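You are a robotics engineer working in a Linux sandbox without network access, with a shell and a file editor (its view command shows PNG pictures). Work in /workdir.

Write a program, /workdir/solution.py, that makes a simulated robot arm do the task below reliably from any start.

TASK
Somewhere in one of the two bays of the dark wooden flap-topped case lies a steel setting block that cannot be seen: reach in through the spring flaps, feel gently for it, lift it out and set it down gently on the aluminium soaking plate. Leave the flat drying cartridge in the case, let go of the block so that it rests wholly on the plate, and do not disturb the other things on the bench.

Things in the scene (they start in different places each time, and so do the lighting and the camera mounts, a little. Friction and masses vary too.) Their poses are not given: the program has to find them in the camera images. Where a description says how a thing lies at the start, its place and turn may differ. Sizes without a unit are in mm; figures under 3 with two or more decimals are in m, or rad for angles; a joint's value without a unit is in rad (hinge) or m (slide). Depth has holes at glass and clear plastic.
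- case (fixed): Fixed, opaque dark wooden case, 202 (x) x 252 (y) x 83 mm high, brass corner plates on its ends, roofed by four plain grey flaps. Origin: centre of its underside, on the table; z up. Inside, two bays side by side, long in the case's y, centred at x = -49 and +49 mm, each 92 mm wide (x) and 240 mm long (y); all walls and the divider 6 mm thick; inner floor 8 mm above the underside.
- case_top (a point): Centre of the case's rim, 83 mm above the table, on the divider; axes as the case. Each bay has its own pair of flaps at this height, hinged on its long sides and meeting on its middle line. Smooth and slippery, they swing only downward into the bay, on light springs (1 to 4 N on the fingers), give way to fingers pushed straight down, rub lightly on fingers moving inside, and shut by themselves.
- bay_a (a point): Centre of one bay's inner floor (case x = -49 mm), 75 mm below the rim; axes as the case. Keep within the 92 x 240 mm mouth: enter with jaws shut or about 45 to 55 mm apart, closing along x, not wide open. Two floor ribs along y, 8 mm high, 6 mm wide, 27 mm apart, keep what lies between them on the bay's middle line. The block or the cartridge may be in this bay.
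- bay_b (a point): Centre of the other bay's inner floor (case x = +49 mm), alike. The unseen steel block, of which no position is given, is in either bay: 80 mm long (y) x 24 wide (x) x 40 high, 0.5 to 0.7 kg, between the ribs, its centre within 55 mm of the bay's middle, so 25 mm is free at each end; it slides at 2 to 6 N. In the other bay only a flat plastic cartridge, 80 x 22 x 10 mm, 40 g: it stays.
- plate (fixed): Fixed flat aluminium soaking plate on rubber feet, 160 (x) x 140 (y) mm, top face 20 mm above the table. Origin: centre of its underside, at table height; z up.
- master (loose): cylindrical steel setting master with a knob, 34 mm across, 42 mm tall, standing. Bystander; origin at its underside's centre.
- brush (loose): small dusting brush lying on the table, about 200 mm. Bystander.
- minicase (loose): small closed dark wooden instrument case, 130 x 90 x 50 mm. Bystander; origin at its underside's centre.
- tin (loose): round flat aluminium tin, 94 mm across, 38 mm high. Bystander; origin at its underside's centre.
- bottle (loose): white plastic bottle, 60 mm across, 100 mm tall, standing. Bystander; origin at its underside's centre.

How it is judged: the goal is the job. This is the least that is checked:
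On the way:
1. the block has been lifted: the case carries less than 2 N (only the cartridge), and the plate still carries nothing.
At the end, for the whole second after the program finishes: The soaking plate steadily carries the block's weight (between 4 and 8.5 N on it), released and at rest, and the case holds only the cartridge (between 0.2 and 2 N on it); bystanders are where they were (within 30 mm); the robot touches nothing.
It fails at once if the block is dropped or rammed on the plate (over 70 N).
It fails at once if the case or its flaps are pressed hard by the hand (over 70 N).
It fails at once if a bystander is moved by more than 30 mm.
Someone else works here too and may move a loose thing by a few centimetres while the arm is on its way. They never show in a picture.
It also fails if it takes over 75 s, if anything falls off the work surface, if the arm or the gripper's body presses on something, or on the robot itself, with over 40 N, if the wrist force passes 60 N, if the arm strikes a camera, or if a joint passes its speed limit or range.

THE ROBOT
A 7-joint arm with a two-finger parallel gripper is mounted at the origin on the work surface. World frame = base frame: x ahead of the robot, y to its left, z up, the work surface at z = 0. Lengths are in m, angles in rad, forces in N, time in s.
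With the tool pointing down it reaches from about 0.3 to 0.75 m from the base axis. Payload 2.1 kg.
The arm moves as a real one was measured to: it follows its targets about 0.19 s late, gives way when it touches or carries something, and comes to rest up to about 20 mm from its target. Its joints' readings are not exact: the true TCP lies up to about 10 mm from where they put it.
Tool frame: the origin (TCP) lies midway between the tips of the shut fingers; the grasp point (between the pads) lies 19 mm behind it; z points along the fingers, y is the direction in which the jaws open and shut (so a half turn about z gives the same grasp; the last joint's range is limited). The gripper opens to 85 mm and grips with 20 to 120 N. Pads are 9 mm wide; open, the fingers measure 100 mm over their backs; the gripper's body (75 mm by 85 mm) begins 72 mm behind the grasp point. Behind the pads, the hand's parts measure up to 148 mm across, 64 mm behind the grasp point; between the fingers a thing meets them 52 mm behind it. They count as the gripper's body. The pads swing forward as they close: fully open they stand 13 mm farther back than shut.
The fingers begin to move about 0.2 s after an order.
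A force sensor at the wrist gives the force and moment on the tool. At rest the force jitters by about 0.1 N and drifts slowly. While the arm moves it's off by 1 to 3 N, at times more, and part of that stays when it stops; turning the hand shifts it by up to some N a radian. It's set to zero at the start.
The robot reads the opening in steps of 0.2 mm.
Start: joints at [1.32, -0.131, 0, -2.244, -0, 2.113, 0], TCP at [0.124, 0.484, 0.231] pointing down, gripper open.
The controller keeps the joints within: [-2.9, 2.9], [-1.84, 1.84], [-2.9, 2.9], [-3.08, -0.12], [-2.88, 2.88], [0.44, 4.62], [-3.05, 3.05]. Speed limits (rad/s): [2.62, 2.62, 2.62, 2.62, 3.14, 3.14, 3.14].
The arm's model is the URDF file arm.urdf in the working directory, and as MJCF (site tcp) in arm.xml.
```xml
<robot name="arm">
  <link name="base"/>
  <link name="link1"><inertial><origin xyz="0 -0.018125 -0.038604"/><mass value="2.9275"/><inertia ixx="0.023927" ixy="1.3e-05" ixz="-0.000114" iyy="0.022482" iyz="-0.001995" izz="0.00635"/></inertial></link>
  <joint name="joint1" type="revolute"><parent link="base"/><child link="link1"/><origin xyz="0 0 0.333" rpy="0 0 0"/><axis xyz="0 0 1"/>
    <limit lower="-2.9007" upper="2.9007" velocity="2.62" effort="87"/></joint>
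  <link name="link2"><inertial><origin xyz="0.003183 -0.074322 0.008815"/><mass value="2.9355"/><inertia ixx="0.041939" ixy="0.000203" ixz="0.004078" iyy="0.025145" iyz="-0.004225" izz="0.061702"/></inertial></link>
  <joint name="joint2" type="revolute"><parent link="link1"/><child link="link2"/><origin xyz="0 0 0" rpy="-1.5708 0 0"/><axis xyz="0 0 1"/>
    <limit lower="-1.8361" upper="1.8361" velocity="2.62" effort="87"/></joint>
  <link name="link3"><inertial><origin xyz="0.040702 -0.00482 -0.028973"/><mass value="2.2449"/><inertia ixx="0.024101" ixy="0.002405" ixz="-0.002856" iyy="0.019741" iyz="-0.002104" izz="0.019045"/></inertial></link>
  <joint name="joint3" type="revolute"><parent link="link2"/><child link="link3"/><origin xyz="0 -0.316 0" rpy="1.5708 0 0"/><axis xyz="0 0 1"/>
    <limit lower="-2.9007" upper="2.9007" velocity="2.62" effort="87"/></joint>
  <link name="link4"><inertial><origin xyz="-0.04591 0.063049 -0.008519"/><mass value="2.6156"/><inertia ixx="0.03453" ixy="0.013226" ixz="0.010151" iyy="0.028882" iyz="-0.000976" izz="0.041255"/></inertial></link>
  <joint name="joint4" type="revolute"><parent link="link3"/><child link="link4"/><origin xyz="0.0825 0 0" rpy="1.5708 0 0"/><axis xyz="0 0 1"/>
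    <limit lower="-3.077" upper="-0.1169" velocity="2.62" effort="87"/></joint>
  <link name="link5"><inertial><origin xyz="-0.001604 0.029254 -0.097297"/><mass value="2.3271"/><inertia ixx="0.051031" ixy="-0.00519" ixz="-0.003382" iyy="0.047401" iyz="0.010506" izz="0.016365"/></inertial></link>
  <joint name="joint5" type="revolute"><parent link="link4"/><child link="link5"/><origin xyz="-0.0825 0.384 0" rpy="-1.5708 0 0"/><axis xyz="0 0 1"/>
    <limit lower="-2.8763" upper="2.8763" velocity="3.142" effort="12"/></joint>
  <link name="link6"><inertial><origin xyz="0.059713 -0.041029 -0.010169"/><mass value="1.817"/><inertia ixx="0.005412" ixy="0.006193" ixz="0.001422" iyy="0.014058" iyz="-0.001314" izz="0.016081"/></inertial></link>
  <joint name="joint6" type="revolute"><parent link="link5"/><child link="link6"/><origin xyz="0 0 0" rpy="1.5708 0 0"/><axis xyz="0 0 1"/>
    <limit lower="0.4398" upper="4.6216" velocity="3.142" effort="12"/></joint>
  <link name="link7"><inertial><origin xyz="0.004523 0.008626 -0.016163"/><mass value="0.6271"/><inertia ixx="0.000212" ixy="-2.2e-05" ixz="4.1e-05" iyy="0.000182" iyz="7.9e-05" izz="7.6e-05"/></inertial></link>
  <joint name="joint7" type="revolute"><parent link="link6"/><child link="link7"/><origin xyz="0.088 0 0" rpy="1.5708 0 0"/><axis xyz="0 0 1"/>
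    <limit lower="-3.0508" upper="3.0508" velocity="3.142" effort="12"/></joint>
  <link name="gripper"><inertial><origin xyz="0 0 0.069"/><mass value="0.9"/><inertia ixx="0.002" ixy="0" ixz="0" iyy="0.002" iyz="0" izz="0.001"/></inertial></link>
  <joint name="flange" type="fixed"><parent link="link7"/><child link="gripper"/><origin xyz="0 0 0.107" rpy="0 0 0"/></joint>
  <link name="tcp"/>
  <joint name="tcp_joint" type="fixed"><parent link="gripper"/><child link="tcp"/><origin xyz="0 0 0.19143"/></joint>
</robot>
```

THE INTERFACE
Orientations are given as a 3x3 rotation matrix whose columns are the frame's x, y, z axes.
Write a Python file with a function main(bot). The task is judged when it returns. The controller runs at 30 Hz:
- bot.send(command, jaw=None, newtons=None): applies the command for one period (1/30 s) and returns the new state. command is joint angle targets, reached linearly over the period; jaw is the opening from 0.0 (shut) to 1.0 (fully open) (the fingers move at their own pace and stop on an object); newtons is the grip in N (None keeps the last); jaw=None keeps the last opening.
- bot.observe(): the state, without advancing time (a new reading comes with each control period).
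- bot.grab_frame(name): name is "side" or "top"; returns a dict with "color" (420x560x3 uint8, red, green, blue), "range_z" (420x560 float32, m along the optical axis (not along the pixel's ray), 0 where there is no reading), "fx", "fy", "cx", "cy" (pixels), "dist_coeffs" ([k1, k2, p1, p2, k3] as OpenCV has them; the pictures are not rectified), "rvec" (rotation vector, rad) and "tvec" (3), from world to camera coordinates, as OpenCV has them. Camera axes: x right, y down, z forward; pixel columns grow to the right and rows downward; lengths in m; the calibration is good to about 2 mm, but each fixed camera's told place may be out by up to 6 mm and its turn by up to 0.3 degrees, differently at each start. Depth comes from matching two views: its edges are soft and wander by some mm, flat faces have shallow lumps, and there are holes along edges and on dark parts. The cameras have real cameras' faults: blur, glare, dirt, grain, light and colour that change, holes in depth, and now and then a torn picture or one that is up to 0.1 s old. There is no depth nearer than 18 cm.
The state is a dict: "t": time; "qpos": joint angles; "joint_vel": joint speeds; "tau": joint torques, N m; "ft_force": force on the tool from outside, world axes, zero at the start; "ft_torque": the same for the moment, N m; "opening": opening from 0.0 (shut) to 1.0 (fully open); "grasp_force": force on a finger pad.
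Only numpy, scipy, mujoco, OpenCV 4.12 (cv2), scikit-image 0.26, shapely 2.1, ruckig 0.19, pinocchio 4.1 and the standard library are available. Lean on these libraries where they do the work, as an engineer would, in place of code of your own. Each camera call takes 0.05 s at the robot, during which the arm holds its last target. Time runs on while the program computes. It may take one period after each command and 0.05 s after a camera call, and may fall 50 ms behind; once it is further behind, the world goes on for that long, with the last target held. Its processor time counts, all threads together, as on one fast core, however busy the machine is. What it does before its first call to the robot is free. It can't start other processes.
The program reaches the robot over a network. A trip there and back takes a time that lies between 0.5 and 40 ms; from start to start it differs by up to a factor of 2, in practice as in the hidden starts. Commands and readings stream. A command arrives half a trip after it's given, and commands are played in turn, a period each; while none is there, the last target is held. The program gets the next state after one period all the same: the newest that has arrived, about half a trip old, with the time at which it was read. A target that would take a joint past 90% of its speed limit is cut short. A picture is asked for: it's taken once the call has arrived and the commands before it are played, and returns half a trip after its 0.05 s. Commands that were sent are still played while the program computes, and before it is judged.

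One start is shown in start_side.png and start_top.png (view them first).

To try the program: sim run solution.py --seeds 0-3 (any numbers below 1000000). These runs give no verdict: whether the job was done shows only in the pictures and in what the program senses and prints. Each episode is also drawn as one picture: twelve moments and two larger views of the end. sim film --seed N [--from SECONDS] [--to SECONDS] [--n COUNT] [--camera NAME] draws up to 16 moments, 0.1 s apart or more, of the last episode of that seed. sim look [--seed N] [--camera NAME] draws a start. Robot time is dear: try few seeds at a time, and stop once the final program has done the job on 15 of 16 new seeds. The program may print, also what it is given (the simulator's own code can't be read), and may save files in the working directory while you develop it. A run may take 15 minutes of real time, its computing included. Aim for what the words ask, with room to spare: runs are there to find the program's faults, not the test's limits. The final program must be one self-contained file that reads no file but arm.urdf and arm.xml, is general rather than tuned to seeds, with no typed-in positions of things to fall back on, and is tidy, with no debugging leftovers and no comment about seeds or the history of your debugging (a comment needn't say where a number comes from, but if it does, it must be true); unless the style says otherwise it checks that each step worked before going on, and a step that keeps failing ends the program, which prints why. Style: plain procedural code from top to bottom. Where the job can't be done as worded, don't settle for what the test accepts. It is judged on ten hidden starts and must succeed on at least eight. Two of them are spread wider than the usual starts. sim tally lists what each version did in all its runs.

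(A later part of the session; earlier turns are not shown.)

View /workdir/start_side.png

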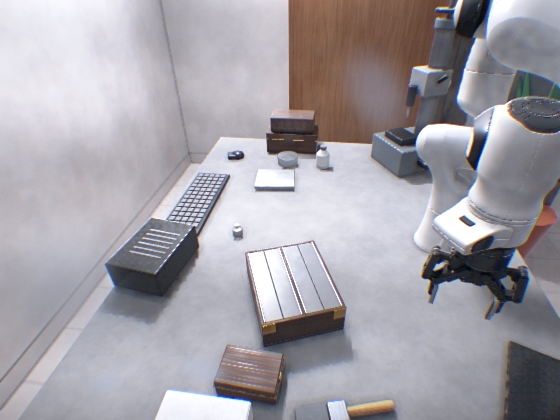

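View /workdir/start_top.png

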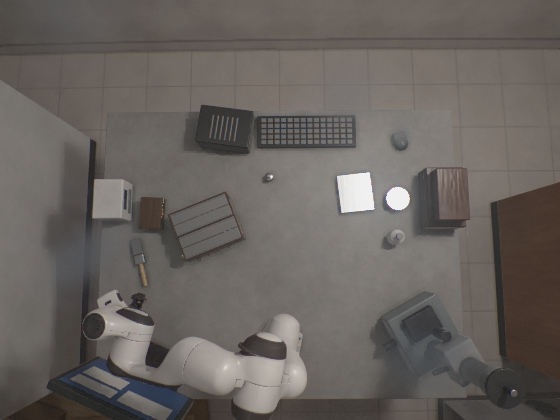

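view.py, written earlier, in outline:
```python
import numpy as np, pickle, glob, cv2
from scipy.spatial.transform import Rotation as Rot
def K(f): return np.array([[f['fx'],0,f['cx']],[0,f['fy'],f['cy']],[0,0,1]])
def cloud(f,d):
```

```bash
cd /workdir; cat > exp1.py <<'E'
import numpy as np, pickle, mujoco
from scipy.spatial.transform import Rotation as Rot
M=mujoco.MjModel.from_xml_path('arm.xml'); D=mujoco.MjData(M)
def fk(q):
    D.qpos[:]=q; mujoco.mj_kinematics(M,D); mujoco.mj_comPos(M,D)
    return D.site_xpos[0].copy(), D.site_xmat[0].reshape(3,3).copy()
def ik(p,R,q):
    q=q.copy()
    for i in range(20):
        pp,RR=fk(q); e=np.r_[p-pp,Rot.from_matrix(R@RR.T).as_rotvec()]
        if np.abs(e).max()<1e-6: break
        J=np.zeros((6,7)); mujoco.mj_jacSite(M,D,J[:3],J[3:],0)
        idx=[0,1,3,4,5,6]
        q[idx]+=np.linalg.solve(J[:,idx],e)
    return q
def down(yaw):
    y=np.array([np.cos(yaw),np.sin(yaw),0]); z=np.array([0,0,-1.]); return np.c_[np.cross(y,z),y,z]
def main(bot):
    log=[]; pics=[]
    s=bot.observe(); q=np.array([1.32,-0.131,0,-2.244,0,2.113,0]); print(fk(q))
    def send(qq,jaw=None):
        s=bot.send(qq,jaw); log.append((qq.copy(),jaw,s)); return s
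    def mj(q0,q1,T):
        n=int(T*30)
        for i in range(1,n+1):
            u=i/n; send(q0+(q1-q0)*(10*u**3-15*u**4+6*u**5))
        return q1
    def hold(T,jaw=None):
        for i in range(int(T*30)): s=send(q,jaw)
        return s
    R=down(0)
    q=mj(q,ik(np.array([.35,.55,.42]),R,q),2); hold(1)
    for j in (1,50/85,24/85,0):
        s=hold(1.2,j); pics.append((s,[bot.grab_frame('side') for _ in range(3)]))
    p=np.array([.52,0.1,.25]); q1=q.copy(); q1[0]=.2;q1[6]=-1.2
    q=mj(q,ik(p,R,q1),2.5); hold(1)
    for d,v in (([0,0,-.06],.04),([0,0,.06],.04),([0,.05,0],.04),([0,0,-.04],.02),([.01,0,0],.01),([-.02,0,0],.01),([0,0,.04],.06)):
        d=np.array(d); n=int(np.linalg.norm(d)/v*30)
        for i in range(n):
            p=p+d/n; q=ik(p,R,q); send(q)
        hold(.8)
    pickle.dump((log,pics),open('data/exp1.pkl','wb'))
E
sim run exp1.py --seeds 0
cat > an1.py <<'E'
import pickle,numpy as np,cv2
from exp1 import *
from view import K
log,pics=pickle.load(open('data/exp1.pkl','rb'))
np.set_printoptions(precision=1,suppress=True,linewidth=200)
ims=[]
for s,fs in pics:
    p,R=fk(s['qpos']); f=fs[0]; c=np.median([f['color'] for f in fs],0).astype(np.uint8)
    u,v=np.meshgrid(np.arange(-90,90,.4),np.arange(130,-20,-.4))
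    P=p+u[...,None]/1e3*R[:,1]-v[...,None]/1e3*R[:,2]
    px=cv2.projectPoints(P.reshape(-1,3),f['rvec'],f['tvec'],K(f),f['dist_coeffs'])[0].reshape(*u.shape,2).astype(np.float32)
    im=cv2.remap(c[...,::-1].copy(),px,None,cv2.INTER_CUBIC); im=(255*(im/255)**.6).astype(np.uint8)
    for x in (-46,0,46): im[:,int((x+90)/.4)]=(0,0,255)
    for z in (0,20,40,60,80): im[int((130-z)/.4)]=(0,160,0)
    ims.append(im); print(s['opening']*85)
cv2.imwrite('g.png',cv2.resize(np.vstack([np.hstack(ims[:2]),np.hstack(ims[2:])]),None,fx=1.4,fy=1.4))
for i,(q,j,s) in enumerate(log):
    if i%4==0 and (i>220 or i<130):
        p,R=fk(q); pp,RR=fk(s['qpos'])
        print('%.2f'%s['t'],p*1e3,(pp-p)*1e3,(s['qpos']-q)*1e3,s['ft_force'],s['ft_torque']*100,'%.1f'%(s['opening']*85))
E
python3 an1.py
```

View /workdir/g.png

```text
seed 0: ran (28.91 s)
  peaks (forces smoothed over 0.04 s; joint_speed as a share of its limit): {'wrist_N': 0.92, 'joint_speed': 0.39}
  printed:
    (array([0.12408651, 0.48436998, 0.23115283]), array([[ 2.48174522e-01,  9.68715338e-01, -7.05560372e-06],
           [ 9.68715338e-01, -2.48174522e-01,  1.80757027e-06],
           [-3.04591523e-14, -7.28346443e-06, -1.00000000e+00]]))
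seed 0 drawn, picture: /workdir/pics/film_9_0.png
1 run
85.09754098360654
49.99970725995315
23.92142857142857
0.0
0.03 [124.1 484.4 231.2] [-0.3 -1.2 -1.8] [ 0.   1.5  0.  -2.3  0.  -0.5  0. ] [ 0.1 -0.1  0.1] [-0.4 -0.6  0.5] 85.1
0.16 [125.2 485.4 232.3] [-1.4 -2.2 -2.9] [ 1.6 -1.  -0.  -8.  -0.   2.8  2.9] [-0.1  0.1 -0.1] [-0.7 -0.5 -0.4] 85.1
0.29 [129.8 489.5 236.9] [-6.  -6.3 -7.6] [  8.4 -11.7   0.  -32.4  -0.   16.5  15.1] [ 0.2 -0.3 -0.1] [ 0.4  0.5 -0.1] 85.1
0.42 [139.6 497.7 246.7] [-15.  -13.9 -16.5] [ 21.5 -33.8  -0.  -81.5  -0.   45.3  40.5] [-1.  -0.5 -0.1] [-3.9  3.6  1. ] 85.1
0.56 [155.2 509.6 261.7] [-25.2 -20.  -25.5] [  36.1  -63.     0.  -141.5    0.    87.4   69.8] [-1.4  0.6 -1.6] [-4.   5.7 -0.4] 85.1
0.69 [176.4 523.4 281.4] [-34.6 -25.  -32.8] [  47.9  -91.1    0.  -195.5    0.   119.3   92.8] [-2.   0.3 -0.7] [-5.4  7.8 -0.6] 85.1
0.82 [202.3 537.  304.3] [-42.3 -26.9 -37.4] [  56.3 -114.4    0.  -238.1    0.   141.3  110.1] [-2.  -0.7 -0.2] [-4.3  5.3  0.3] 85.1
0.96 [231.  548.  328.6] [-47.3 -25.1 -39.5] [  61.2 -130.5   -0.1 -267.4    0.   156.   121.2] [-2.  -1.  -0.8] [-1.9  4.  -0.6] 85.1
1.09 [260.1 555.1 352.3] [-48.9 -20.3 -39.2] [  62.5 -138.3   -0.4 -282.     0.   162.8  125.3] [-0.7  0.4 -0.1] [-1.4  2.5 -0.6] 85.1
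1.23 [287.3 558.  373.5] [-46.6 -14.2 -36.6] [  59.6 -137.7   -0.9 -280.7    0.   161.1  121.7] [ 0.3  0.6 -0.2] [-1.   1.1  1. ] 85.1
1.36 [310.5 557.6 391.1] [-40.8  -8.5 -32.1] [  52.7 -129.3   -1.2 -263.9    0.   150.6  110.9] [-0.1  3.1 -1.3] [ 0.4 -1.8  0.8] 85.1
1.49 [328.4 555.3 404.4] [-32.5  -4.5 -26.4] [  42.4 -114.3   -1.3 -233.1    0.   132.5   94.2] [0.7 1.2 0.4] [-1.  -4.   0.7] 85.1
1.62 [340.5 552.7 413.2] [-23.2  -2.5 -20.1] [  30.3  -94.2   -1.3 -191.6    0.   108.9   73.6] [0.4 1.3 1.5] [-1.8 -4.4  0.5] 85.1
1.76 [347.3 550.8 418.1] [-14.1  -2.  -14.2] [  18.1  -71.3   -1.3 -144.6    0.    82.9   51.9] [-0.   0.6 -0.8] [-3.6 -4.1  1.1] 85.1
1.89 [349.8 550.1 419.8] [-6.4 -2.  -9.3] [  8.  -48.9  -1.3 -99.4   0.   59.1  32.9] [1.1 0.2 0.3] [-3.5 -4.3 -1.4] 85.1
2.02 [350. 550. 420.] [-1.8 -1.5 -6.3] [  2.3 -31.8  -1.3 -66.3   0.   42.8  20.8] [ 0.2  0.4 -0.4] [-3.5 -2.9 -0.4] 85.1
2.16 [350. 550. 420.] [-0.5 -0.3 -5.6] [  1.6 -22.9  -1.3 -51.    0.   36.2  17.2] [-0.7  0.5 -0.6] [-1.5  1.4  0.2] 85.1
2.29 [350. 550. 420.] [-0.1  0.3 -5.7] [  1.6 -19.2  -1.3 -45.7   0.   34.2  16.4] [-0.6  0.6 -0.3] [-3.3  1.1  0.4] 85.1
2.42 [350. 550. 420.] [ 0.   0.4 -5.7] [  1.6 -18.1  -1.3 -44.1   0.   33.5  16.1] [-0.6  0.3 -0.5] [-3.5  0.6  1. ] 85.1
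2.56 [350. 550. 420.] [ 0.   0.4 -5.6] [  1.6 -18.   -1.3 -43.5   0.   33.1  16. ] [-0.4  0.1 -0.1] [-3.9  0.2 -0.3] 85.1
2.69 [350. 550. 420.] [-0.   0.4 -5.4] [  1.6 -18.   -1.3 -43.3   0.   32.9  16. ] [-0.3  0.2 -0.4] [-3.7 -0.2 -0.2] 85.1
2.83 [350. 550. 420.] [-0.   0.4 -5.4] [  1.6 -18.   -1.3 -43.2   0.   32.9  16. ] [-0.3  0.1 -0.4] [-3.7 -0.8  0.6] 85.1
2.96 [350. 550. 420.] [-0.   0.4 -5.4] [  1.6 -18.   -1.3 -43.2   0.   32.9  16. ] [-0.2  0.3 -0.4] [-2.7 -0.3  1.1] 85.1
3.09 [350. 550. 420.] [-0.   0.4 -5.4] [  1.6 -18.   -1.3 -43.2   0.   32.9  16. ] [-0.2  0.4 -0.3] [-4.1 -0.   0.8] 85.1
3.23 [350. 550. 420.] [-0.   0.4 -5.4] [  1.6 -18.   -1.3 -43.2   0.   32.9  16. ] [-0.1 -0.1 -0.4] [-4.  -0.3 -0.1] 85.1
3.36 [350. 550. 420.] [-0.   0.4 -5.4] [  1.6 -18.   -1.3 -43.2   0.   32.9  16. ] [-0.3  0.  -0.4] [-3.7  0.  -0.2] 85.1
3.49 [350. 550. 420.] [-0.   0.4 -5.4] [  1.6 -18.   -1.3 -43.2   0.   32.9  16. ] [-0.3  0.1 -0.2] [-3.8 -0.5 -0.8] 85.1
3.62 [350. 550. 420.] [-0.   0.4 -5.4] [  1.6 -18.   -1.3 -43.2   0.   32.9  16. ] [-0.3  0.1 -0.3] [-3.4  0.4  0. ] 85.1
3.76 [350. 550. 420.] [-0.   0.4 -5.4] [  1.6 -18.   -1.3 -43.2   0.   32.9  16. ] [-0.3  0.  -0.4] [-3.5 -0.2 -0.5] 85.1
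3.89 [350. 550. 420.] [-0.   0.4 -5.4] [  1.6 -18.   -1.3 -43.2   0.   32.9  16. ] [-0.3  0.2 -0.4] [-4.2  0.5 -0.4] 85.1
4.03 [350. 550. 420.] [-0.   0.4 -5.4] [  1.6 -18.   -1.3 -43.2   0.   32.9  16. ] [-0.3  0.  -0.3] [-4.6  0.3 -0.5] 85.1
4.16 [350. 550. 420.] [-0.   0.4 -5.4] [  1.6 -18.   -1.3 -43.2   0.   32.9  16. ] [-0.4 -0.2 -0.2] [-3.4  0.3  0. ] 85.1
4.49 [350. 550. 420.] [-0.   0.4 -5.4] [  1.6 -18.   -1.3 -43.2   0.   32.9  16. ] [-0.4  0.2 -0.6] [-3.5  0.1  0.3] 85.1
8.09 [350. 550. 420.] [-0.   0.4 -5.4] [  1.6 -18.   -1.3 -43.1   0.   32.8  16. ] [-0.3  0.3 -0.3] [-3.9  0.1  0.6] 0.0
8.22 [350. 550. 420.] [-0.   0.4 -5.4] [  1.6 -18.   -1.3 -43.1   0.   32.8  16. ] [-0.2 -0.  -0.2] [-4.  -0.1 -0.2] 0.0
8.36 [350. 550. 420.] [-0.   0.4 -5.4] [  1.6 -17.9  -1.3 -43.1   0.   32.8  16. ] [-0.3 -0.  -0.3] [-5.  -0.8 -0.2] 0.0
8.69 [350.3 549.8 419.9] [-0.3  0.6 -5.3] [  2.1 -17.7  -1.3 -42.5   0.   32.5  16.5] [-0.4  0.2 -0.3] [-2.4 -0.   0.3] 0.0
8.82 [353.  547.7 419. ] [-3.   2.7 -4.5] [  7.3 -15.   -1.3 -36.    0.   28.7  21.6] [-0.4  0.1 -0.4] [-4.4 -0.1 -0.2] 0.0
8.96 [360.5 541.8 416.6] [-10.    8.3  -2.1] [ 21.1  -7.2  -1.3 -18.    0.   18.3  34.6] [-0.7 -0.2 -0.1] [-2.4  3.8  0.2] 0.0
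9.09 [373.9 530.6 412. ] [-19.3  17.    2.1] [40.4  7.5 -1.3 15.2  0.  -0.8 53.1] [-1.7 -0.1  0.5] [-0.1  5.8 -0.7] 0.0
9.22 [393.1 513.  404.9] [-28.1  26.8   7.1] [ 60.5  28.8  -1.3  60.6   0.  -29.3  73.1] [-1.7  0.3 -0.7] [ 1.   6.4 -0.3] 0.0
9.36 [416.9 488.2 395.3] [-34.7  37.2  10.4] [ 79.1  56.2  -1.3 111.5   0.  -63.9  92.1] [-0.7  1.6  0.5] [ 2.8  4.7 -0.4] 0.0
9.49 [443.1 456.1 383.2] [-36.1  50.1  12.4] [ 95.1  83.3  -1.5 155.5   0.  -85.  108.9] [-2.4  1.2  1.2] [ 5.3  2.6 -0.6] 0.0
9.62 [469.1 417.1 368.8] [-33.4  62.   14.7] [107.9 103.3  -2.  187.9   0.  -98.7 122.1] [2.4 0.9 1.2] [ 5.4 -0.4 -0.7] 0.0
9.76 [492.4 372.6 352.7] [-27.2  70.8  17.6] [ 116.3  115.8   -2.8  209.8    0.  -108.6  130.8] [1.  0.9 0.5] [ 3.3 -3.   0.2] 0.0
9.89 [510.8 324.9 335.6] [-18.2  75.6  20. ] [ 119.7  122.3   -3.8  221.2    0.  -114.3  134.4] [-1.9  0.9 -0.6] [ 1.3 -4.9  0.1] 0.0
10.03 [523.2 276.8 318.2] [-8.  75.7 21. ] [ 118.2  123.9   -4.9  222.3    0.  -115.4  132.8] [ 0.   3.5 -2.7] [-0.1 -6.4  0. ] 0.0
10.16 [529.7 231.4 301.4] [ 1.7 71.4 20.2] [ 111.8  121.3   -5.8  213.7    0.  -111.6  126.1] [-0.8  2.4 -2.2] [-3.4 -8.2  0.3] 0.0
10.29 [531.3 191.  286.2] [ 9.1 63.2 17.9] [ 100.9  114.3   -6.5  196.3    0.  -103.5  114.9] [ 0.2 -0.9  0.7] [-5.3 -7.9 -0.4] 0.0
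10.43 [529.6 157.6 273.3] [13.4 52.3 14.5] [ 86.3 103.5  -6.8 171.6   0.  -91.8 100. ] [ 0.7 -0.1  0.1] [-8.4 -6.8 -0.3] 0.0
10.56 [526.4 132.1 263.2] [14.4 40.1 10.2] [ 69.2  89.6  -6.8 141.9   0.  -77.5  82.4] [ 1.  -0.8 -0.1] [-9.2 -6.5 -0.8] 0.0
10.69 [523.3 114.7 256.1] [12.6 27.9  5.6] [ 51.2  73.9  -6.8 109.7   0.  -61.8  63.7] [ 1.5 -1.3  1.5] [-10.6  -3.3   0.2] 0.0
10.82 [521.1 104.7 252. ] [ 9.2 16.9  1.1] [ 34.   58.2  -6.8  78.2   0.  -46.3  45.7] [-0.6 -2.1 -0.7] [-10.1  -2.5  -0.1] 0.0
10.96 [520.2 100.6 250.3] [ 5.5  8.1 -2.7] [ 19.7  44.1  -6.8  50.9   0.  -32.8  30.4] [ 0.8 -0.4 -0.8] [-9.8 -3.2  0.4] 0.0
11.09 [520. 100. 250.] [ 2.5  2.7 -5.1] [ 10.8  33.6  -6.8  31.8   0.  -23.4  20.5] [-0.3 -0.9 -0.4] [-8.9 -2.5 -0. ] 0.0
11.22 [520. 100. 250.] [ 1.   1.3 -5.8] [  8.9  28.2  -6.8  23.4   0.  -19.4  17.6] [-0.3  0.2 -0.1] [-4.4 -0.8  0.1] 0.0
11.36 [520. 100. 250.] [ 0.6  1.2 -5.6] [  8.9  26.4  -6.8  21.4   0.  -18.6  17.3] [-0.6  0.  -0.3] [-5.1 -2.4 -0.3] 0.0
11.49 [520. 100. 250.] [ 0.7  1.2 -5.5] [  8.9  26.2  -6.8  21.3   0.  -18.4  17.2] [-0.5  0.3 -0.2] [-4.3 -2.4 -0.4] 0.0
11.62 [520. 100. 250.] [ 0.7  1.2 -5.5] [  8.9  26.2  -6.8  21.3   0.  -18.3  17.2] [-0.6  0.2  0. ] [-6.2 -2.9 -0. ] 0.0
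11.76 [520. 100. 250.] [ 0.7  1.2 -5.5] [  8.9  26.2  -6.8  21.3   0.  -18.3  17.2] [-0.4  0.2 -0.2] [-4.3 -2.6 -0.5] 0.0
11.89 [520. 100. 250.] [ 0.7  1.2 -5.5] [  8.9  26.2  -6.8  21.3   0.  -18.3  17.2] [ 0.1  0.  -0.4] [-3.  -2.4 -0.5] 0.0
12.03 [520. 100. 250.] [ 0.7  1.2 -5.5] [  8.9  26.2  -6.8  21.3   0.  -18.3  17.2] [-0.3  0.  -0.5] [-5.3 -2.4  0.2] 0.0
12.16 [520.  100.  247.3] [ 0.7  1.2 -2.9] [  8.9  23.9  -6.8  25.8   0.  -25.   17.2] [-0.3  0.4 -0.3] [-4.4 -3.5 -0.4] 0.0
12.29 [520. 100. 242.] [0.8 1.3 1.9] [  8.9  19.3  -6.8  32.9   0.  -35.6  17.2] [-0.4  0.5 -0. ] [-3.7 -3.6 -0.2] 0.0
12.43 [520.  100.  236.7] [0.4 1.2 4.1] [  8.9  14.5  -6.8  32.8   0.  -38.7  17.2] [-0.4  0.7 -0.2] [-5.7 -3.7 -0.6] 0.0
12.56 [520.  100.  231.3] [-0.7  1.   4.8] [  8.9   9.5  -6.8  28.5   0.  -38.5  17.2] [-0.2  1.   0. ] [-4.2 -2.9  0.4] 0.0
12.69 [520. 100. 226.] [-1.9  0.7  5.4] [  8.9   4.3  -6.8  23.8   0.  -38.   17.2] [-0.6 -0.1 -0. ] [-3.8 -2.4 -0.5] 0.0
12.82 [520.  100.  220.7] [-2.9  0.5  6.3] [  8.9  -0.9  -6.8  19.8   0.  -37.9  17.2] [-0.2  0.1  0.1] [-5.1 -2.2  0.2] 0.0
12.96 [520.  100.  215.3] [-3.5  0.4  7. ] [  8.9  -4.4  -6.8  17.3   0.  -38.   17.2] [ 0.  -0.2  0.8] [-5.1 -2.8 -0.9] 0.0
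13.09 [520. 100. 210.] [-3.7  0.4  7.1] [  8.9  -5.7  -6.8  16.2   0.  -37.7  17.2] [0.1 0.5 0. ] [-3.9 -1.3  0.5] 0.0
13.22 [520.  100.  204.7] [-3.7  0.4  6.9] [  8.9  -5.8  -6.8  15.7   0.  -37.5  17.2] [-0.5 -0.3  0.1] [-6.5 -2.8  0.2] 0.0
13.36 [520.  100.  199.3] [-3.6  0.4  6.8] [  8.8  -5.8  -6.8  15.4   0.  -37.3  17.2] [ 0.2  0.1 -0.1] [-5.  -0.8  0.1] 0.0
13.49 [520. 100. 194.] [-3.6  0.4  6.8] [  8.9  -6.   -6.8  15.2   0.  -37.4  17.2] [-1.   0.5 -0.1] [-5.2 -1.2 -0.6] 0.0
13.62 [520. 100. 190.] [-3.6  0.4  5.5] [  8.9  -4.8  -6.8  13.3   0.  -34.1  17.2] [-0.7 -0.1 -0.6] [-5.9 -3.3  0.5] 0.0
13.76 [520. 100. 190.] [-3.7  0.4  0.5] [  8.9   1.4  -6.8   7.    0.  -22.1  17.2] [-0.1  0.1 -0.2] [-4.6 -1.6 -0.4] 0.0
13.89 [520. 100. 190.] [-3.9  0.3 -2.1] [  8.9   5.2  -6.8   4.9   0.  -17.6  17.2] [-0.3  0.4 -0.2] [-3.5 -1.9  0.9] 0.0
14.03 [520. 100. 190.] [-3.8  0.4 -2.3] [  8.9   5.6  -6.8   4.9   0.  -16.9  17.2] [-0.5  0.3  0.1] [-4.2 -2.6 -0.8] 0.0
14.16 [520. 100. 190.] [-3.7  0.4 -2.2] [  8.8   5.6  -6.8   4.9   0.  -16.7  17.2] [-0.3  0.4  0.2] [-2.6 -1.2 -0.6] 0.0
14.29 [520. 100. 190.] [-3.7  0.4 -2.2] [  8.9   5.6  -6.8   4.9   0.  -16.7  17.2] [-0.4  0.6  0. ] [-3.9 -1.  -0.3] 0.0
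14.43 [520.  100.  191.3] [-3.7  0.4 -3.6] [  8.9   7.3  -6.8   3.2   0.  -13.4  17.2] [-0.5  0.3  0. ] [-4.5 -0.9 -1.1] 0.0
14.56 [520.  100.  196.7] [-3.7  0.4 -8.9] [ 8.9 13.9 -6.8 -3.5  0.  -0.  17.2] [-0.5  0.2  0.4] [-3.3 -0.5 -0.6] 0.0
14.69 [520. 100. 202.] [ -3.6   0.4 -14.1] [  8.9  20.3  -6.8 -10.1   0.   13.3  17.1] [-0.6  0.4 -0.1] [-3.1 -0.8  0.7] 0.0
14.82 [520.  100.  207.3] [ -2.    0.7 -17.5] [  8.9  25.4  -6.8 -14.2   0.   26.6  17.1] [-0.8  0.3 -0.1] [-4.9 -0.8  0.5] 0.0
14.96 [520.  100.  212.7] [  0.6   1.2 -18.5] [  8.9  27.1  -6.8 -17.    0.   40.   17.1] [-0.7  0.1  0.3] [-4.7 -0.5 -0.2] 0.0
15.09 [520. 100. 218.] [  2.6   1.6 -18.6] [  8.8  26.3  -6.8 -19.9   0.   50.   17.1] [-0.9  0.7  0.1] [-4.9  0.8 -0.3] 0.0
15.22 [520.  100.  223.3] [  2.9   1.7 -18.4] [  8.9  24.8  -6.8 -21.6   0.   52.2  17.1] [-0.1  0.5 -0. ] [-5.2 -0.4  0.3] 0.0
15.36 [520.  100.  228.7] [  2.9   1.7 -18.2] [  8.9  23.5  -6.8 -22.5   0.   52.3  17.1] [ 0.  -0.4 -0.7] [-6.1  0.4 -0.2] 0.0
15.49 [520. 100. 234.] [  3.    1.7 -18. ] [  8.9  22.6  -6.8 -23.3   0.   52.3  17.1] [-0.7 -0.   0.3] [-6.6  1.9 -0. ] 0.0
15.62 [520.  100.  239.3] [  3.    1.7 -18. ] [  8.9  22.   -6.8 -23.9   0.   52.3  17.1] [ 1.   0.4 -0. ] [-6.  -0.9  0.1] 0.0
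15.76 [520.  100.  244.7] [  3.    1.7 -18.1] [  8.9  21.5  -6.8 -24.4   0.   52.3  17.1] [ 0.7  0.2 -0.4] [-5.5  0.8 -0.5] 0.0
15.89 [520. 100. 250.] [  3.1   1.7 -18.1] [  8.9  21.   -6.8 -25.    0.   52.3  17.1] [ 0.2  0.2 -0.5] [-4.6  1.6 -0.2] 0.0
16.02 [520. 100. 250.] [  3.2   1.7 -12.8] [  8.8  16.2  -6.8 -16.6   0.   39.1  17.1] [ 0.1 -0.6  0.1] [-5.9  0.4 -0.6] 0.0
16.16 [520. 100. 250.] [ 3.4  1.8 -9.4] [  8.9  12.6  -6.8 -12.    0.   32.4  17.1] [-0.3  0.2  0. ] [-5.3  0.9  0.3] 0.0
16.29 [520. 100. 250.] [ 3.3  1.8 -8.9] [  8.9  11.9  -6.8 -11.6   0.   31.4  17.1] [-0.2 -0.  -0.2] [-5.6  1.8  0.3] 0.0
16.43 [520. 100. 250.] [ 3.2  1.8 -9. ] [  8.9  11.9  -6.8 -11.6   0.   31.1  17.1] [-0.4  0.2 -0. ] [-6.   1.5  0.3] 0.0
16.56 [520. 100. 250.] [ 3.2  1.7 -9. ] [  8.8  11.9  -6.8 -11.6   0.   31.   17.1] [-0.4 -0.  -0.2] [-5.   0.9 -0. ] 0.0
16.69 [520. 100. 250.] [ 3.2  1.7 -9. ] [  8.9  11.9  -6.8 -11.6   0.   31.   17.1] [-0.4  0.3 -0.2] [-5.9  1.   0.1] 0.0
16.82 [520.  105.4 250. ] [ 3.2 -3.7 -9. ] [ -1.2   8.8  -6.8 -15.2   0.   31.5   7.1] [-0.2  0.1 -0.1] [-5.5  1.6 -0.1] 0.0
16.96 [520.  110.8 250. ] [ 3.1 -8.6 -9. ] [-11.    5.6  -6.1 -19.    0.   32.1  -2.9] [-0.4 -0.6 -0.3] [-8.9  0.5  0.8] 0.0
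17.09 [520.  116.2 250. ] [  2.7 -11.1  -8.8] [-16.7   2.1  -4.8 -22.7   0.   32.7 -12.8] [ 0.1 -0.3  0.6] [-7.2  0.7 -0.1] 0.0
17.23 [520.  121.6 250. ] [  2.1 -11.4  -8.3] [-17.6  -1.4  -4.2 -25.8   0.   33.3 -22.5] [ 0.  -0.5 -0.4] [-6.7  1.7  0.5] 0.0
17.36 [520. 127. 250.] [  1.5 -11.3  -7.6] [-17.3  -5.1  -3.9 -28.6   0.   33.7 -27. ] [-0.6 -0.5 -0.3] [-7.4  1.8 -0.1] 0.0
17.49 [520.  132.4 250. ] [  0.8 -11.3  -6.9] [-17.1  -9.   -3.8 -31.5   0.   33.8 -28.2] [-0.   0.  -0.8] [-7.9  1.   0.7] 0.0
17.62 [520.  137.8 250. ] [  0.  -11.5  -6.1] [-17.  -13.   -3.7 -34.5   0.   33.9 -28.5] [-0.2  0.7 -0.9] [-5.5  2.3  0.2] 0.0
17.76 [520.  143.2 250. ] [ -0.5 -11.6  -5.5] [-17.1 -16.2  -3.7 -36.9   0.   34.  -28.6] [-0.8  0.1 -0.3] [-4.9  2.8 -1. ] 0.0
17.89 [520.  148.6 250. ] [ -0.7 -11.7  -5.3] [-17.1 -17.6  -3.7 -38.3   0.   34.2 -28.6] [ 0.2  1.1 -0.2] [-5.7  1.2 -0.2] 0.0
18.02 [520. 150. 250.] [-0.7 -7.7 -5.4] [ -9.8 -14.5  -3.6 -34.9   0.   33.9 -21.4] [-0.5 -0.  -0.1] [-5.5  0.2  0.4] 0.0
18.16 [520. 150. 250.] [-0.6 -3.7 -5.7] [ -2.8 -10.7  -3.4 -30.8   0.   33.5 -14.7] [-0.4  0.2 -0.5] [-2.9  0.7 -0.1] 0.0
18.29 [520. 150. 250.] [-0.4 -2.8 -5.9] [ -1.4  -8.9  -3.4 -29.2   0.   33.2 -13.3] [-0.1 -0.3 -0.2] [-7.4  0.6 -0.1] 0.0
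18.43 [520. 150. 250.] [-0.3 -2.8 -5.9] [ -1.4  -8.6  -3.4 -28.8   0.   33.  -13.3] [-0.4 -0.1  0.1] [-6.   2.2  0.9] 0.0
18.56 [520. 150. 250.] [-0.3 -2.8 -5.8] [ -1.4  -8.6  -3.4 -28.6   0.   32.9 -13.3] [-0.6 -0.3  0.1] [-7.3  1.5  0.2] 0.0
18.69 [520. 150. 250.] [-0.3 -2.8 -5.8] [ -1.4  -8.6  -3.4 -28.6   0.   32.8 -13.3] [-0.4 -0.3 -0.1] [-7.1  1.1 -0. ] 0.0
18.82 [520. 150. 248.] [-0.3 -2.8 -3.8] [ -1.4 -10.2  -3.4 -25.2   0.   27.8 -13.3] [-0.2 -0.3 -0.1] [-7.   2.7 -0.5] 0.0
18.96 [520.  150.  245.3] [-0.3 -2.8 -1.5] [ -1.4 -11.8  -3.4 -20.8   0.   21.2 -13.3] [-0.1 -0.2  0.1] [-7.3  0.5  0. ] 0.0
19.09 [520.  150.  242.7] [-0.6 -2.9 -0.3] [ -1.4 -11.3  -3.4 -16.4   0.   14.6 -13.3] [-0.3 -0.4 -0.3] [-6.1  0.   0.4] 0.0
19.23 [520. 150. 240.] [-0.9 -3.   0.1] [ -1.4  -9.4  -3.4 -12.1   0.    8.  -13.2] [-0.5  0.4  0.7] [-4.8  0.2 -0.7] 0.0
19.36 [520.  150.  237.3] [-1.3 -3.1  0.4] [ -1.4  -7.3  -3.4  -7.9   0.    1.4 -13.2] [-0.8 -0.4 -1.1] [-6.9  1.1  1.1] 0.0
19.49 [520.  150.  234.7] [-1.7 -3.2  0.9] [ -1.4  -5.6  -3.4  -3.7   0.   -5.2 -13.2] [ 0.2 -0.1  0. ] [-4.1 -1.2  0.3] 0.0
19.62 [520. 150. 232.] [-2.1 -3.3  1.5] [ -1.4  -4.2  -3.4   0.4   0.  -11.8 -13.2] [-0.   0.7  0.1] [-4.2 -0.9 -0. ] 0.0
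19.76 [520.  150.  229.3] [-2.5 -3.4  2.1] [ -1.4  -2.9  -3.4   4.5   0.  -18.4 -13.2] [-0.4  0.1  0. ] [-4.7 -1.1 -1.1] 0.0
19.89 [520.  150.  226.7] [-2.8 -3.5  2.6] [ -1.4  -1.6  -3.4   8.4   0.  -24.7 -13.2] [-0.7 -0.   0. ] [-4.3 -1.5 -0. ] 0.0
20.02 [520. 150. 224.] [-2.7 -3.5  2.9] [ -1.4  -0.8  -3.4  10.5   0.  -27.2 -13.2] [-0.2  0.1  0.1] [-4.9 -3.  -0.9] 0.0
20.16 [520.  150.  221.3] [-2.7 -3.5  2.9] [ -1.4  -0.4  -3.4  11.    0.  -27.6 -13.2] [-0.  -0.3  0.2] [-5.  -2.5  0.1] 0.0
20.29 [520.  150.  218.7] [-2.7 -3.5  2.8] [ -1.4  -0.3  -3.4  10.9   0.  -27.7 -13.2] [-0.2  0.   0.1] [-4.7 -1.3  0.2] 0.0
20.43 [520. 150. 216.] [-2.7 -3.5  2.8] [ -1.4  -0.4  -3.4  10.8   0.  -27.7 -13.2] [-0.   0.1 -0.2] [-4.8 -3.  -0.3] 0.0
20.56 [520.  150.  213.3] [-2.7 -3.5  2.8] [ -1.4  -0.5  -3.4  10.7   0.  -27.7 -13.2] [ 0.   0.2 -0.1] [-4.6 -2.8  1.1] 0.0
20.69 [520.  150.  210.7] [-2.7 -3.5  2.8] [ -1.4  -0.7  -3.4  10.7   0.  -27.7 -13.2] [ 0.4  0.2 -0.2] [-4.1 -2.1 -0.2] 0.0
20.82 [520. 150. 210.] [-2.7 -3.5  0.9] [ -1.4   1.4  -3.4   7.8   0.  -22.8 -13.2] [-0.7 -0.2  0.2] [-4.6 -1.5 -0. ] 0.0
20.96 [520. 150. 210.] [-2.8 -3.5 -1.2] [ -1.4   3.8  -3.4   5.3   0.  -18.6 -13.2] [-0.1  0.  -0.1] [-4.1 -1.8  0.4] 0.0
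21.09 [520. 150. 210.] [-2.8 -3.5 -1.7] [ -1.4   4.6  -3.4   5.    0.  -17.7 -13.2] [-0.1  0.1  0. ] [-3.8 -2.3 -0.2] 0.0
21.23 [520. 150. 210.] [-2.8 -3.5 -1.7] [ -1.4   4.6  -3.4   5.    0.  -17.5 -13.2] [-0.  0.  0.] [-4.5 -1.8  0.3] 0.0
21.36 [520. 150. 210.] [-2.7 -3.5 -1.7] [ -1.4   4.6  -3.4   5.    0.  -17.5 -13.2] [-0.2  0.3  0.2] [-3.9 -2.1 -0.5] 0.0
21.49 [520. 150. 210.] [-2.7 -3.5 -1.7] [ -1.4   4.6  -3.4   5.    0.  -17.5 -13.2] [-0.4  0.3  0.2] [-3.8 -2.1  0.6] 0.0
21.62 [521. 150. 210.] [-3.7 -3.5 -1.7] [ -0.9   1.8  -3.4   1.6   0.  -16.8 -12.7] [-0.3  0.3  0.2] [-3.7 -1.9  0. ] 0.0
21.76 [522.3 150.  210. ] [-5.  -3.5 -1.7] [ -0.3  -1.9  -3.4  -3.    0.  -15.6 -12. ] [-0.3  0.6  0.3] [-3.3 -1.8 -0.5] 0.0
21.89 [523.7 150.  210. ] [-6.1 -3.4 -1.7] [  0.4  -5.4  -3.4  -7.6   0.  -14.  -11.3] [-0.3  0.2  0. ] [-4.1 -2.  -0.6] 0.0
22.02 [525. 150. 210.] [-7.2 -3.4 -2. ] [  1.1  -8.4  -3.4 -12.2   0.  -11.8 -10.6] [-0.3  0.4  0.3] [-3.3 -2.   0.6] 0.0
22.16 [526.3 150.  210. ] [-8.2 -3.3 -2.5] [  1.8 -10.8  -3.4 -16.8   0.   -9.4 -10. ] [-0.5  0.4 -0.1] [-4.6 -2.  -0.5] 0.0
22.29 [527.7 150.  210. ] [-9.3 -3.2 -3.1] [  2.4 -13.2  -3.4 -21.3   0.   -7.   -9.3] [-0.4  0.2 -0.1] [-3.8 -2.1 -0.2] 0.0
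22.43 [529. 150. 210.] [-10.1  -3.1  -3.4] [  3.1 -15.1  -3.4 -24.7   0.   -5.4  -8.6] [-0.   0.5  0.2] [-3.4 -1.2 -0.6] 0.0
22.56 [530. 150. 210.] [-10.   -2.8  -3.4] [  3.6 -15.1  -3.4 -24.8   0.   -4.7  -8.1] [-0.2 -0.1  0.1] [-4.9 -2.1  0.7] 0.0
22.69 [530. 150. 210.] [-8.7 -2.4 -3.4] [  3.6 -11.8  -3.4 -20.7   0.   -4.7  -8.1] [-0.4 -0.   0.2] [-5.2 -2.3 -0. ] 0.0
22.82 [530. 150. 210.] [-8.  -2.2 -3.5] [  3.6  -9.5  -3.4 -18.3   0.   -4.7  -8.1] [-0.   0.9 -0.3] [-3.3 -2.  -0.4] 0.0
22.96 [530. 150. 210.] [-7.8 -2.1 -3.7] [  3.6  -8.7  -3.4 -17.7   0.   -4.7  -8.1] [-0.6  0.6 -0.1] [-4.2 -2.  -0.2] 0.0
23.09 [530. 150. 210.] [-7.7 -2.1 -3.6] [  3.6  -8.6  -3.4 -17.6   0.   -4.7  -8.1] [-0.1  0.2  0. ] [-4.5 -2.2 -0.8] 0.0
23.23 [530. 150. 210.] [-7.7 -2.1 -3.6] [  3.6  -8.6  -3.4 -17.5   0.   -4.7  -8.1] [-0.4  0.5  0. ] [-4.4 -1.3 -0.2] 0.0
23.36 [529.7 150.  210. ] [-7.4 -2.1 -3.6] [  3.4  -7.7  -3.4 -16.4   0.   -5.   -8.3] [-0.2  0.2  0.1] [-3.8 -1.4 -0.7] 0.0
23.49 [528.3 150.  210. ] [-6.1 -2.1 -3.6] [  2.8  -4.   -3.4 -11.7   0.   -5.9  -9. ] [0.  0.4 0.1] [-4.5 -2.   0.3] 0.0
23.62 [527. 150. 210.] [-4.7 -2.1 -3.6] [ 2.1 -0.4 -3.4 -7.1  0.  -6.8 -9.6] [-0.2  0.1 -0.1] [-4.6 -1.1 -0. ] 0.0
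23.76 [525.7 150.  210. ] [-3.4 -2.1 -3.6] [  1.4   3.3  -3.4  -2.5   0.   -7.8 -10.3] [-0.1  0.2 -0. ] [-4.4 -2.4 -0.8] 0.0
23.89 [524.3 150.  210. ] [-2.1 -2.1 -3.6] [  0.8   7.   -3.4   2.1   0.   -8.7 -11. ] [-0.2  0.2 -0.1] [-5.1 -1.4  0.1] 0.0
24.02 [523. 150. 210.] [-0.7 -2.1 -3.6] [  0.1  10.7  -3.4   6.7   0.   -9.6 -11.6] [-0.3  0.3  0. ] [-3.8 -1.7  0.7] 0.0
24.16 [521.7 150.  210. ] [ 0.6 -2.1 -3.6] [ -0.6  14.4  -3.4  11.2   0.  -10.4 -12.3] [-0.3  0.2  0.2] [-3.2 -1.2  1.2] 0.0
24.29 [520.3 150.  210. ] [ 1.9 -2.1 -3.6] [ -1.3  18.1  -3.4  15.7   0.  -11.3 -13. ] [-0.1  0.1 -0.1] [-5.1 -2.4  0.3] 0.0
24.43 [519. 150. 210.] [ 2.9 -2.2 -4. ] [ -2.   21.8  -3.4  19.4   0.  -12.2 -13.7] [-0.2 -0.1  0.5] [-4.  -0.9 -1.3] 0.0
24.56 [517.7 150.  210. ] [ 3.5 -2.4 -4.8] [ -2.6  25.4  -3.4  22.4   0.  -13.  -14.3] [-0.4  0.5  0.4] [-3.6 -1.2 -0.8] 0.0
24.69 [516.3 150.  210. ] [ 4.1 -2.6 -5.5] [ -3.3  29.1  -3.4  25.1   0.  -13.9 -14.8] [-0.7  0.5  0.1] [-4.  -1.7 -0.5] 0.0
24.82 [515. 150. 210.] [ 4.7 -2.8 -6.2] [ -4.   32.5  -3.4  27.8   0.  -14.7 -15.2] [-0.3  0.4 -0.5] [-4.2 -3.1  0.4] 0.0
24.96 [513.7 150.  210. ] [ 5.  -3.1 -6.6] [ -4.7  34.4  -3.4  29.4   0.  -15.5 -15.6] [-0.5  0.4 -0.2] [-4.1 -2.7  0.7] 0.0
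25.09 [512.3 150.  210. ] [ 5.1 -3.2 -6.5] [ -4.9  34.8  -3.4  30.    0.  -16.3 -15.8] [-0.   0.4 -0.5] [-4.4 -3.4  0.3] 0.0
25.23 [511. 150. 210.] [ 4.9 -3.2 -6.3] [ -4.9  34.5  -3.4  30.1   0.  -17.1 -15.8] [ 0.1 -0.3 -0.1] [-4.1 -2.6  0.5] 0.0
25.36 [510. 150. 210.] [ 4.4 -3.2 -6.2] [ -4.6  33.3  -3.4  29.    0.  -17.7 -15.5] [-0.3  0.2 -0. ] [-3.6 -3.9 -0.6] 0.0
25.49 [510. 150. 210.] [ 3.  -3.3 -6.1] [ -4.   29.6  -3.4  24.8   0.  -17.7 -14.9] [0.3 0.5 0.2] [-4.1 -2.9  0.2] 0.0
25.62 [510. 150. 210.] [ 2.2 -3.3 -5.9] [ -3.7  27.3  -3.4  22.4   0.  -17.7 -14.6] [-0.3 -0.2  0.2] [-4.7 -2.1 -0.8] 0.0
25.76 [510. 150. 210.] [ 2.  -3.4 -5.9] [ -3.7  26.7  -3.4  21.8   0.  -17.7 -14.6] [-0.1  0.2  0.4] [-5.4 -2.8 -0.1] 0.0
25.89 [510. 150. 210.] [ 2.  -3.4 -5.9] [ -3.7  26.7  -3.4  21.7   0.  -17.7 -14.6] [-0.1  0.3  0.3] [-4.2 -2.5  0.5] 0.0
26.02 [510. 150. 210.] [ 2.  -3.4 -5.9] [ -3.7  26.7  -3.4  21.7   0.  -17.7 -14.6] [-0.3  0.2  0.3] [-4.1 -3.7  0. ] 0.0
26.16 [510. 150. 212.] [ 1.9 -3.4 -7.9] [ -3.7  28.9  -3.4  18.9   0.  -12.7 -14.6] [-0.2 -0.   0.1] [-4.3 -3.4 -0.6] 0.0
26.29 [510. 150. 220.] [  2.   -3.4 -15.7] [ -3.7  37.   -3.4   7.5   0.    7.3 -14.6] [-0.1  0.3 -0.5] [-4.6 -2.  -0.3] 0.0
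26.43 [510. 150. 228.] [  2.7  -3.2 -20.7] [ -3.7  39.6  -3.4  -4.4   0.   27.2 -14.6] [ 0.1 -0.6 -0.5] [-5.1 -1.6  0.2] 0.0
26.56 [510. 150. 236.] [  4.1  -2.8 -22.5] [ -3.7  35.5  -3.4 -16.7   0.   47.2 -14.6] [ 0.1  0.3 -0.4] [-6.1 -1.1 -0.7] 0.0
26.69 [510. 150. 244.] [  4.4  -2.7 -22.7] [ -3.7  29.5  -3.4 -26.5   0.   58.9 -14.6] [-0.5  0.9 -0.3] [-5.  -0.2 -0.2] 0.0
26.82 [510. 150. 250.] [  4.2  -2.7 -20.2] [ -3.7  23.4  -3.4 -27.4   0.   56.1 -14.6] [-1.6 -0.4 -0.4] [-6.2 -0.   0.2] 0.0
26.96 [510. 150. 250.] [  4.2  -2.7 -12.2] [ -3.7  14.8  -3.4 -16.4   0.   38.  -14.6] [-0.5 -0.2  0.8] [-4.9  0.9  0.2] 0.0
27.09 [510. 150. 250.] [ 4.5 -2.6 -8.3] [ -3.7  10.4  -3.4 -11.8   0.   31.1 -14.6] [ 0.3  0.  -0.1] [-6.4 -0.9  0.2] 0.0
27.23 [510. 150. 250.] [ 4.3 -2.7 -8.1] [ -3.7  10.1  -3.4 -11.6   0.   30.2 -14.6] [-0.3  0.4 -0.2] [-5.5  0.2  0.3] 0.0
27.36 [510. 150. 250.] [ 4.2 -2.7 -8.1] [ -3.7  10.1  -3.4 -11.6   0.   29.9 -14.6] [-0.1  0.2 -0.3] [-4.9  1.1 -0.1] 0.0
27.49 [510. 150. 250.] [ 4.2 -2.7 -8.1] [ -3.7  10.1  -3.4 -11.6   0.   29.8 -14.6] [ 0.2  0.4 -0.2] [-4.5 -0.5  0.4] 0.0
```

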